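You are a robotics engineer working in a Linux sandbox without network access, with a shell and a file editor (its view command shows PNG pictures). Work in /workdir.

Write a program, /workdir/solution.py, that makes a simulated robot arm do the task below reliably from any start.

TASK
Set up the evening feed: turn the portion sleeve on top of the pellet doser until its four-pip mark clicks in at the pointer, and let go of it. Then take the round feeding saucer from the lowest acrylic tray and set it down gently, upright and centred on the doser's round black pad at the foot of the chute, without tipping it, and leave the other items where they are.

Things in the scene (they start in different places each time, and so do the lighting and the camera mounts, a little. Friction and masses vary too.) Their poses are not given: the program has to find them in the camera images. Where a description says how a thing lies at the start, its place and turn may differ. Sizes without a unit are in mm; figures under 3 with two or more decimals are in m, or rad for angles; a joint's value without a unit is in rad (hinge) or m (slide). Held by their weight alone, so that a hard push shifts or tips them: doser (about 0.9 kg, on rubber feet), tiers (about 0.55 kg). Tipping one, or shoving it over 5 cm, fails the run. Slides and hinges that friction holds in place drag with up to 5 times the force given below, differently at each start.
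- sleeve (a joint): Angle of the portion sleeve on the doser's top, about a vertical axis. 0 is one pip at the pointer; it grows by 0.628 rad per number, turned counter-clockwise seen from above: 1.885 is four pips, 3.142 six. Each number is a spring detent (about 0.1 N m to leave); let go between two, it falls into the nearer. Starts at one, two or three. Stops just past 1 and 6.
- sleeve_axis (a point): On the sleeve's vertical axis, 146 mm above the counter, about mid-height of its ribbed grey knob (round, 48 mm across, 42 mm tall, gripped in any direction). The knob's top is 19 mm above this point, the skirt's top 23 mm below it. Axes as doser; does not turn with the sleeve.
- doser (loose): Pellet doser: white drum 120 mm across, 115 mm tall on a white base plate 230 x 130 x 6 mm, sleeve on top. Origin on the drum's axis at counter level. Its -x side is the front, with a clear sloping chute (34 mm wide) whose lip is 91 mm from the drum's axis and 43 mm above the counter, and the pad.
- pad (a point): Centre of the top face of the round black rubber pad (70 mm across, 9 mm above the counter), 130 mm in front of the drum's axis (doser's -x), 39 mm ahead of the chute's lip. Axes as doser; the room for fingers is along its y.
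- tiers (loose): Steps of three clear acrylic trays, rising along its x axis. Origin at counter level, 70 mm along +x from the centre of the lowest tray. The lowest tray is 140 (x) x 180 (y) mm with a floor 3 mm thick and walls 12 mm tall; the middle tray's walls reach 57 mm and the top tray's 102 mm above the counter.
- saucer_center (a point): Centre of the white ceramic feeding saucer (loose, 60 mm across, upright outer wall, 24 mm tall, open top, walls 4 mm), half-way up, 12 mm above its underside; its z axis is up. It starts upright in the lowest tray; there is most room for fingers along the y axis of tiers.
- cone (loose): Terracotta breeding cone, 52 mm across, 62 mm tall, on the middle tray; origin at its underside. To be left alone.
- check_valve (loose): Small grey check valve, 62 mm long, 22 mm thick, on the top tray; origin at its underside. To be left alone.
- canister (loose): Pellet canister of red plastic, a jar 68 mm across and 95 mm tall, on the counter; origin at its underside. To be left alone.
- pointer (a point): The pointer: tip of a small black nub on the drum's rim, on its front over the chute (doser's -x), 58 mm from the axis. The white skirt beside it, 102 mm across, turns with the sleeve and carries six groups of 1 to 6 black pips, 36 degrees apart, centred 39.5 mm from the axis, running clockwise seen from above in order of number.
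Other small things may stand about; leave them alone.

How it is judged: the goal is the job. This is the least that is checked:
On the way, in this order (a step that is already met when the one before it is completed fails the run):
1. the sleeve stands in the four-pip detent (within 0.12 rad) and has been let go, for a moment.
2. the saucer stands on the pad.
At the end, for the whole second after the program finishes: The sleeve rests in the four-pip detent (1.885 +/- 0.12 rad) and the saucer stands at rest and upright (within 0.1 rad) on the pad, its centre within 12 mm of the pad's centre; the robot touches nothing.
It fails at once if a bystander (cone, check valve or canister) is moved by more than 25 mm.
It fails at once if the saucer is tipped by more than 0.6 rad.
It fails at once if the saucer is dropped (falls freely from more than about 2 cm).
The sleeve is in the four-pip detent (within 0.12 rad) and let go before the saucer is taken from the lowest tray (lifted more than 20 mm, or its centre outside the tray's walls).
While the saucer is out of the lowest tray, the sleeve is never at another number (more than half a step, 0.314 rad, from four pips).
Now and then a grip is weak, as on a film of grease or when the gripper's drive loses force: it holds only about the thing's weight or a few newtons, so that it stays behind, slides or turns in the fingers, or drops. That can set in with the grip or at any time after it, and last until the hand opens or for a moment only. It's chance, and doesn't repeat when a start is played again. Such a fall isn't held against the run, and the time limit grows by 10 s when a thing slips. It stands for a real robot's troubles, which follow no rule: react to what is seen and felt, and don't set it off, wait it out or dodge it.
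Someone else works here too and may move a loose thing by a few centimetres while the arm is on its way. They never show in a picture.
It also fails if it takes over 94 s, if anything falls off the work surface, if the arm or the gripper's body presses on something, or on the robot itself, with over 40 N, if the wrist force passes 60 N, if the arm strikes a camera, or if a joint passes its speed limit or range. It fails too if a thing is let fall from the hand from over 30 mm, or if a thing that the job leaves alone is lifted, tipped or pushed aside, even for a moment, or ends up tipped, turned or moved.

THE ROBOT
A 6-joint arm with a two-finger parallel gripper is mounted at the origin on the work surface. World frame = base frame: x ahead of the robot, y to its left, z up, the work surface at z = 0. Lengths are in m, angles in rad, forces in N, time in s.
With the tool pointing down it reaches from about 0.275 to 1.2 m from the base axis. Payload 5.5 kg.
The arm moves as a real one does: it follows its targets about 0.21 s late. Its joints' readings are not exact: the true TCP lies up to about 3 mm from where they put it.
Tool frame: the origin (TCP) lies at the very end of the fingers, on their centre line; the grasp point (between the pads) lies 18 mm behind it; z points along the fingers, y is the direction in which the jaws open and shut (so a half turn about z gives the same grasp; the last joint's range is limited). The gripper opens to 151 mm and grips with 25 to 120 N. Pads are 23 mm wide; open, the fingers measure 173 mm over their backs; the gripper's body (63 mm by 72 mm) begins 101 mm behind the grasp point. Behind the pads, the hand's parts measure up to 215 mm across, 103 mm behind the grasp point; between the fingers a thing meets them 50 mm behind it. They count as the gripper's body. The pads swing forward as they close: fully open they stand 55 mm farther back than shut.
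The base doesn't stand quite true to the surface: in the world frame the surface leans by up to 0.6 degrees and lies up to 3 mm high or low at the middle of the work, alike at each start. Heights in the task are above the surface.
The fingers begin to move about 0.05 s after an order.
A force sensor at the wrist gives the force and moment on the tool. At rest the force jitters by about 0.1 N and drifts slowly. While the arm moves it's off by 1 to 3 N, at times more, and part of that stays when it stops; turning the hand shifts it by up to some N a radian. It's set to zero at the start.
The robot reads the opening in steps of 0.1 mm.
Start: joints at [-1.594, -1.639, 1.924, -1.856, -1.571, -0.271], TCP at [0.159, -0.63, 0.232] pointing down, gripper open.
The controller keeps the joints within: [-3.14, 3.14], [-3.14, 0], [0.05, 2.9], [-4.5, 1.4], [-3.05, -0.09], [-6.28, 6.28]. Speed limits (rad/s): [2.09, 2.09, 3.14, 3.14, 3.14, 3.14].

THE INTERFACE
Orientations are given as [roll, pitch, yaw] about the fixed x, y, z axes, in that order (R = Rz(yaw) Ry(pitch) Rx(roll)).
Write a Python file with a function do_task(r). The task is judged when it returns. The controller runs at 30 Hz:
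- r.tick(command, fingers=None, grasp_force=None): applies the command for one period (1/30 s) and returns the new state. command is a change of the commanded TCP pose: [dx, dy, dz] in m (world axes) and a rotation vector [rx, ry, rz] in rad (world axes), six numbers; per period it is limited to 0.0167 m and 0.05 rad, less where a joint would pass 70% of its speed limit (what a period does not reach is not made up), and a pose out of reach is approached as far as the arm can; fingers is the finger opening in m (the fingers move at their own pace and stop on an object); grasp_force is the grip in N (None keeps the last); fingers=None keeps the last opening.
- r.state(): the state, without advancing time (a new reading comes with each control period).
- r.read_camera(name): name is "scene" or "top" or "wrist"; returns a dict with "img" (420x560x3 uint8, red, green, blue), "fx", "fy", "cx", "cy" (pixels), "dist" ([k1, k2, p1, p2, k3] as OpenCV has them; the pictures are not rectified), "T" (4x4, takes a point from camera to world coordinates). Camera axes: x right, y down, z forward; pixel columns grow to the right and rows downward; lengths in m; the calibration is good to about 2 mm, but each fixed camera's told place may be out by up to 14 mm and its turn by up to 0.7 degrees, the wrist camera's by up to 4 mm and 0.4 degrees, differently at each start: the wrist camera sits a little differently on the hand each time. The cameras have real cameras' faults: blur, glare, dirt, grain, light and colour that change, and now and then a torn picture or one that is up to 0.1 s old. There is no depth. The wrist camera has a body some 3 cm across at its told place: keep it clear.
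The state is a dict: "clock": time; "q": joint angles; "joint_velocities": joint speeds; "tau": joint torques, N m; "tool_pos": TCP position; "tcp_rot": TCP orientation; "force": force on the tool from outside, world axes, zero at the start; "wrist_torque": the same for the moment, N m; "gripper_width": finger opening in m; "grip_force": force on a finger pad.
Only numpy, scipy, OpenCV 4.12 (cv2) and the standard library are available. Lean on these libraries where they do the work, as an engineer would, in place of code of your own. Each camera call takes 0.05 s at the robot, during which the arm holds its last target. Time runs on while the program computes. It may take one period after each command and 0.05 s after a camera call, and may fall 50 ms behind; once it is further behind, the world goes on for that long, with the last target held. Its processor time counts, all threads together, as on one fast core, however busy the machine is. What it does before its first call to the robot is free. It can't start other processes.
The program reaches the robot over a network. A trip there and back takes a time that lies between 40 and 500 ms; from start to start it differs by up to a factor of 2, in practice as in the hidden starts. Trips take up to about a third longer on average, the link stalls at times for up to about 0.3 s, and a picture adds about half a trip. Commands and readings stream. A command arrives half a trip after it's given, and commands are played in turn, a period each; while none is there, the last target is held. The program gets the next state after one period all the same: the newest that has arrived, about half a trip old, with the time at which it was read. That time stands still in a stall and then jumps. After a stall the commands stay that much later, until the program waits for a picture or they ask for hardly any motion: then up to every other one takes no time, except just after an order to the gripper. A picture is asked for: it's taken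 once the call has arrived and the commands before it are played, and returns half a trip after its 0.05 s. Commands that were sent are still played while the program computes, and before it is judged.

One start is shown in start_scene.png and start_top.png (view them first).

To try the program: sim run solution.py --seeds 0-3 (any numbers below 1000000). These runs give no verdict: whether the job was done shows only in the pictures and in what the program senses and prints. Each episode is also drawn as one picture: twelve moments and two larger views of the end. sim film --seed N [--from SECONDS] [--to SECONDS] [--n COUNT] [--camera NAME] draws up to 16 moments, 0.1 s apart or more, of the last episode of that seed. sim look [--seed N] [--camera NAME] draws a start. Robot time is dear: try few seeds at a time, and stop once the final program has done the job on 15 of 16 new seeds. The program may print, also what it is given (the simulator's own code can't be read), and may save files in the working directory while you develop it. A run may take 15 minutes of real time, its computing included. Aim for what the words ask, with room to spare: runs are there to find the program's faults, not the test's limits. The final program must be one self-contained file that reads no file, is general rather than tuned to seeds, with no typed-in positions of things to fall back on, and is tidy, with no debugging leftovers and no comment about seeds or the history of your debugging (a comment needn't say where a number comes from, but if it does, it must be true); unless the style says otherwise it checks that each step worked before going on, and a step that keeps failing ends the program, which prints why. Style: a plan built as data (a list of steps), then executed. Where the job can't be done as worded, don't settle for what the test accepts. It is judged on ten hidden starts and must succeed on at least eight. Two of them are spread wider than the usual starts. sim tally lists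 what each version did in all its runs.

```bash
cd /workdir; ls -la; sim --help; nproc; python3 -c "import cv2,scipy,numpy;print(cv2.__version__,scipy.__version__,numpy.__version__)"; python3 -c "import matplotlib"
```

View /workdir/start_scene.png

View /workdir/start_top.png

```text
total 680
drwxr-xr-x  3 agent agent   4096 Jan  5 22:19 .
drwxr-xr-x 23 root  root    4096 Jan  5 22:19 ..
drwxr-xr-x  2 agent agent   4096 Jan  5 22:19 pics
-rw-r--r--  1 agent agent 353491 Jan  1  1970 start_scene.png
-rw-r--r--  1 agent agent 326591 Jan  1  1970 start_top.png
usage: sim [-h] {run,look,film,tally} ...

positional arguments:
  {run,look,film,tally}

options:
  -h, --help            show this help message and exit
4
4.12.0 1.16.1 2.3.5
Traceback (most recent call last):
  File "<string>", line 1, in <module>
    import matplotlib
ModuleNotFoundError: No module named 'matplotlib'
```

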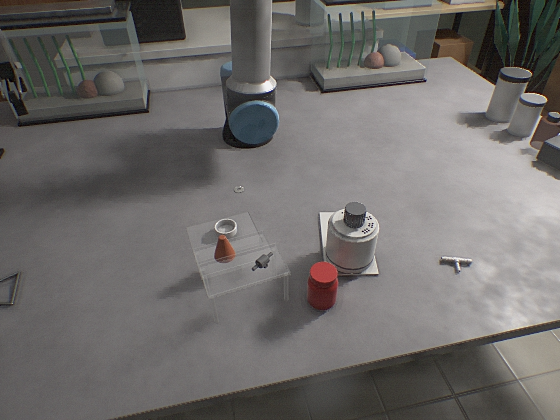

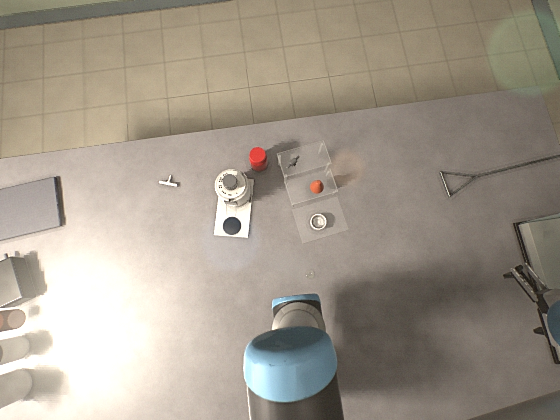

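```bash
cd /workdir; for c in run look film tally; do sim $c --help; done; ls pics; sim tally
```

```bash
cd /workdir; time sim look --seed 1 --camera top; sim look --seed 1 --camera wrist; ls pics
```

```text
usage: sim run [-h] [--seeds SEEDS] [--film] program

positional arguments:
  program

options:
  -h, --help     show this help message and exit
  --seeds SEEDS
  --film
usage: sim look [-h] [--seed SEED] [--camera CAMERA]

options:
  -h, --help       show this help message and exit
  --seed SEED
  --camera CAMERA
usage: sim film [-h] [--seed SEED] [--from START] [--to STOP] [--n N]
                [--camera CAMERA]

options:
  -h, --help       show this help message and exit
  --seed SEED
  --from START
  --to STOP
  --n N
  --camera CAMERA
usage: sim tally [-h] [program]

positional arguments:
  program

options:
  -h, --help  show this help message and exit
no runs yet
```

```text
picture: /workdir/pics/look_1.png
picture: /workdir/pics/look_2.png
look_1.png
look_2.png

real	0m1.834s
user	0m0.027s
sys	0m0.000s
```

```bash
cd /workdir; for s in 2 3 4 5 6 7 8 9 10 11 12; do sim look --seed $s --camera top; done; python3 -c "
import cv2,numpy as np
ims=[cv2.imread(f'pics/look_{i}.png') for i in [1]+list(range(3,14))]
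print(ims[0].shape)
cv2.imwrite('m.png',np.vstack([np.hstack(ims[i*3:i*3+3]) for i in range(4)]))"
```

View /workdir/m.png

View /workdir/pics/look_2.png

```text
picture: /workdir/pics/look_3.png
picture: /workdir/pics/look_4.png
picture: /workdir/pics/look_5.png
picture: /workdir/pics/look_6.png
picture: /workdir/pics/look_7.png
picture: /workdir/pics/look_8.png
picture: /workdir/pics/look_9.png
picture: /workdir/pics/look_10.png
picture: /workdir/pics/look_11.png
picture: /workdir/pics/look_12.png
picture: /workdir/pics/look_13.png
(420, 560, 3)
```

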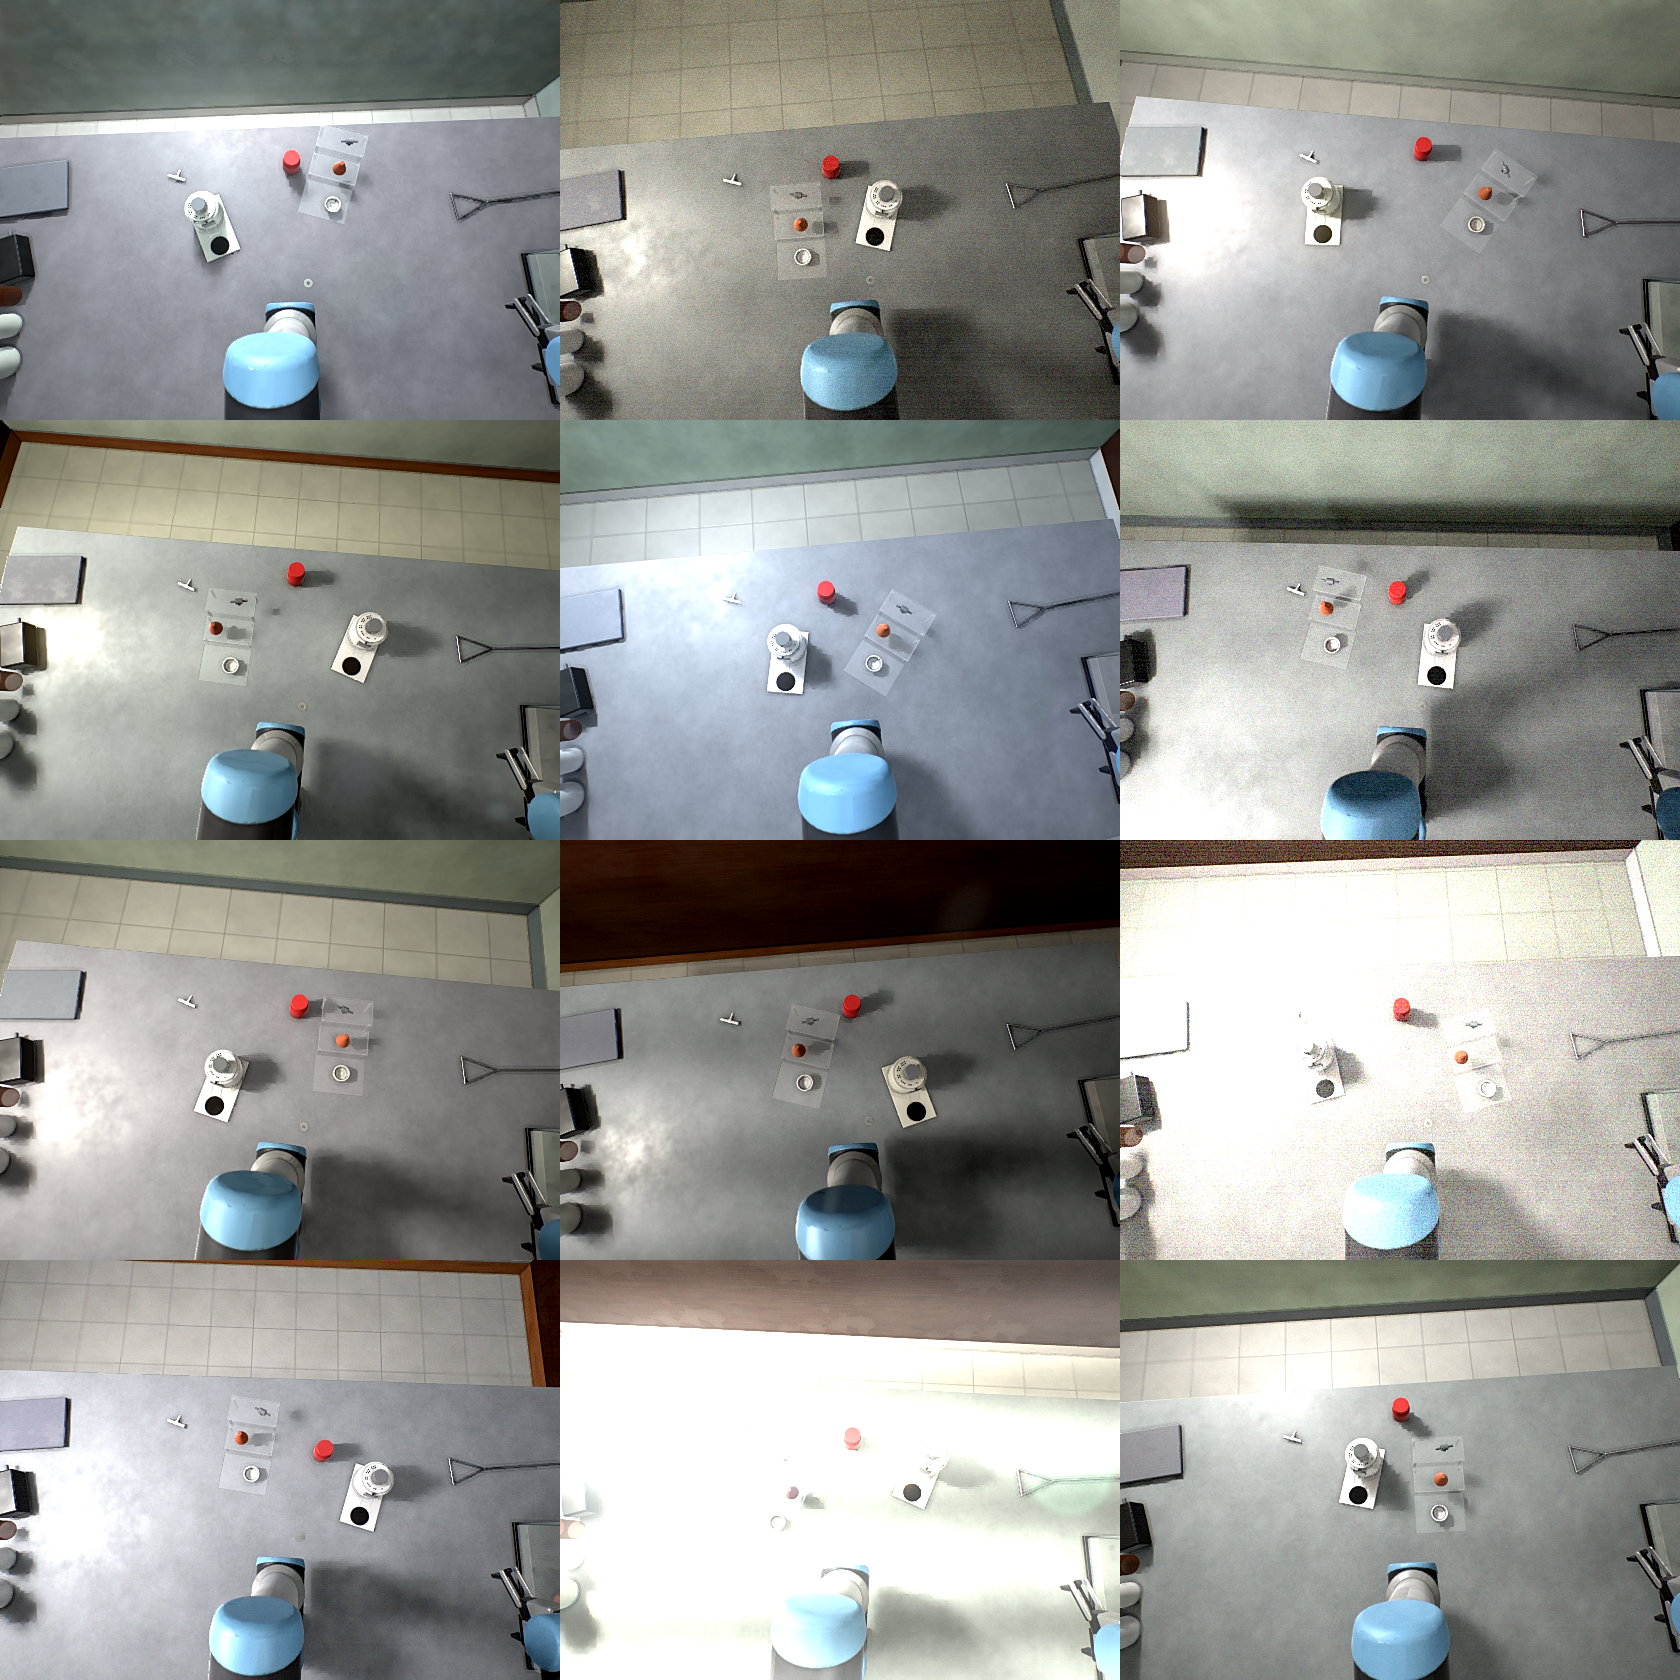

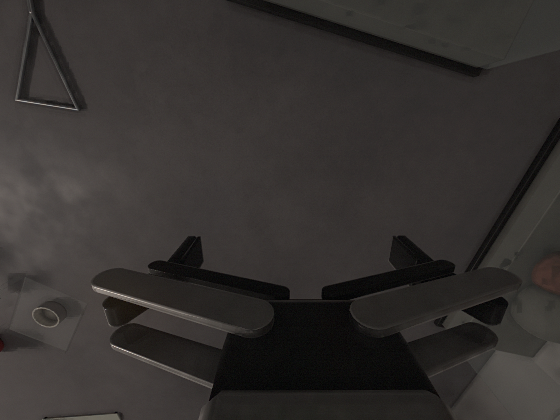

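```bash
cd /workdir; mkdir -p data; cat > p0.py <<'E'
import numpy as np
from scipy.spatial.transform import Rotation as Rot
np.set_printoptions(precision=4,suppress=True)
def do_task(r):
    s=r.state(); print(s)
    for n in ['scene','top','wrist']:
        c=r.read_camera(n); print(n,{k:v for k,v in c.items() if k!='img'}, r.state()['clock'])
    T=np.eye(4); T[:3,:3]=Rot.from_euler('xyz',s['tcp_rot']).as_matrix(); T[:3,3]=s['tool_pos']
    print(T); print(np.linalg.inv(T)@c['T'])
    for i in range(60):
        s=r.tick([0]*6,fingers=0.0,grasp_force=25)
        if i%3==0: print(round(s['clock'],3),s['gripper_width'],s['grip_force'],np.array(s['tool_pos']),np.array(s['force']))
E
time sim run p0.py --seeds 1
```

```text
seed 1: ran (3.93 s)
  peaks (forces smoothed over 0.04 s; joint_speed as a share of its limit): {'wrist_N': 0.25, 'joint_speed': 0.0}
  printed:
    {'clock': 0.0, 'q': array([-1.594 , -1.6387,  1.9242, -1.8563, -1.5708, -0.271 ]), 'joint_velocities': array([-0.0001,  0.0004, -0.0011, -0.    ,  0.0018,  0.0007]), 'tau': array([  0.4019, -40.998 , -47.003 ,  -4.5319,   0.0261,   0.0314]), 'tool_pos': array([ 0.1594, -0.6302,  0.232 ]), 'tcp_rot': array([ 3.1416, -0.    , -1.323 ]), 'force': array([0., 0., 0.]), 'wrist_torque': array([0.007 , 0.0047, 0.0026]), 'grip_force': 0.0, 'gripper_width': 0.150812}
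    scene {'fx': 398.3, 'fy': 398.3, 'cx': 279.5, 'cy': 209.5, 'dist': array([-0.,  0.,  0.,  0.,  0.]), 'T': array([[ 0.2429,  0.6249, -0.742 ,  1.294 ],
           [ 0.97  , -0.1553,  0.1868, -0.1597],
           [ 0.0015, -0.7651, -0.6439,  0.7242],
           [ 0.    ,  0.    ,  0.    ,  1.    ]])} 0.1417
    top {'fx': 334.5125, 'fy': 334.5125, 'cx': 280.72499999999997, 'cy': 208.45000000000002, 'dist': array([0., 0., 0., 0., 0.]), 'T': array([[-0.0387, -0.9731,  0.2271,  0.3026],
           [-0.9992,  0.039 , -0.0029,  0.0291],
           [-0.006 , -0.227 , -0.9739,  1.2418],
           [ 0.    ,  0.    ,  0.    ,  1.    ]])} 0.3167
    wrist {'fx': 234.94916666666668, 'fy': 234.94916666666668, 'cx': 279.5, 'cy': 209.5, 'dist': array([0., 0., 0., 0., 0.]), 'T': array([[-0.9692, -0.2316, -0.0835,  0.1971],
           [-0.2461,  0.9124,  0.3269, -0.7141],
           [ 0.0004,  0.3374, -0.9414,  0.4548],
           [ 0.    ,  0.    ,  0.    ,  1.    ]])} 0.5083
    [[ 0.2453 -0.9695 -0.      0.1594]
     [-0.9695 -0.2453 -0.     -0.6302]
     [ 0.      0.     -1.      0.232 ]
     [ 0.      0.      0.      1.    ]]
    [[ 0.0009 -0.9414 -0.3374  0.0907]
     [ 1.      0.0007  0.0007 -0.016 ]
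     [-0.0004 -0.3374  0.9414 -0.2228]
     [ 0.      0.      0.      1.    ]]
    0.55 0.150812 0.0 [ 0.1594 -0.6302  0.232 ] [-0.0105  0.0193  0.1007]
    0.642 0.150812 0.0 [ 0.1594 -0.6302  0.232 ] [-0.0015  0.0352  0.0501]
    0.75 0.141784 0.0 [ 0.1594 -0.6302  0.232 ] [-0.0165  0.124  -0.1768]
    0.85 0.12831599999999999 0.0 [ 0.1594 -0.6302  0.232 ] [-0.0524  0.0334 -0.0162]
    0.933 0.114256 0.0 [ 0.1594 -0.6302  0.232 ] [-0.08    0.0935 -0.051 ]
    1.05 0.091316 0.0 [ 0.1594 -0.6302  0.232 ] [-0.0084 -0.0235 -0.1131]
    1.15 0.073852 0.0 [ 0.1594 -0.6301  0.232 ] [-0.0242  0.024  -0.2533]
    1.25 0.057867999999999996 0.0 [ 0.1594 -0.6302  0.232 ] [ 0.0007 -0.092  -0.1153]
    1.35 0.041884 0.0 [ 0.1594 -0.6302  0.232 ] [-0.0068 -0.0872 -0.1484]
    1.442 0.027232 0.0 [ 0.1594 -0.6302  0.232 ] [-0.0476  0.0193 -0.0471]
    1.55 0.009767999999999999 0.0 [ 0.1594 -0.6302  0.232 ] [ 0.0628 -0.0322 -0.0718]
    1.65 0.0 0.0 [ 0.1594 -0.6302  0.232 ] [-0.0226  0.0739  0.0109]
    1.75 0.0 0.0 [ 0.1594 -0.6302  0.232 ] [-0.029  -0.0126 -0.0193]
    1.85 -0.0 0.0 [ 0.1594 -0.6302  0.232 ] [-0.0021  0.0483  0.0286]
    1.95 0.0 0.0 [ 0.1594 -0.6302  0.232 ] [ 0.0106  0.0222 -0.0554]
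    2.042 -0.0 0.0 [ 0.1594 -0.6301  0.232 ] [-0.023   0.064  -0.0444]
    2.142 0.0 0.0 [ 0.1594 -0.6302  0.232 ] [-0.0195  0.1271  0.0166]
    2.25 0.0 0.0 [ 0.1594 -0.6302  0.232 ] [-0.0445 -0.0501 -0.0446]
    2.342 0.0 0.0 [ 0.1594 -0.6302  0.232 ] [-0.1288  0.004  -0.0417]
    2.442 0.0 0.0 [ 0.1594 -0.6302  0.232 ] [-0.091   0.1108 -0.0048]
seed 1 drawn, picture: /workdir/pics/film_1_1.png
1 run

real	0m6.924s
user	0m0.029s
sys	0m0.000s
```

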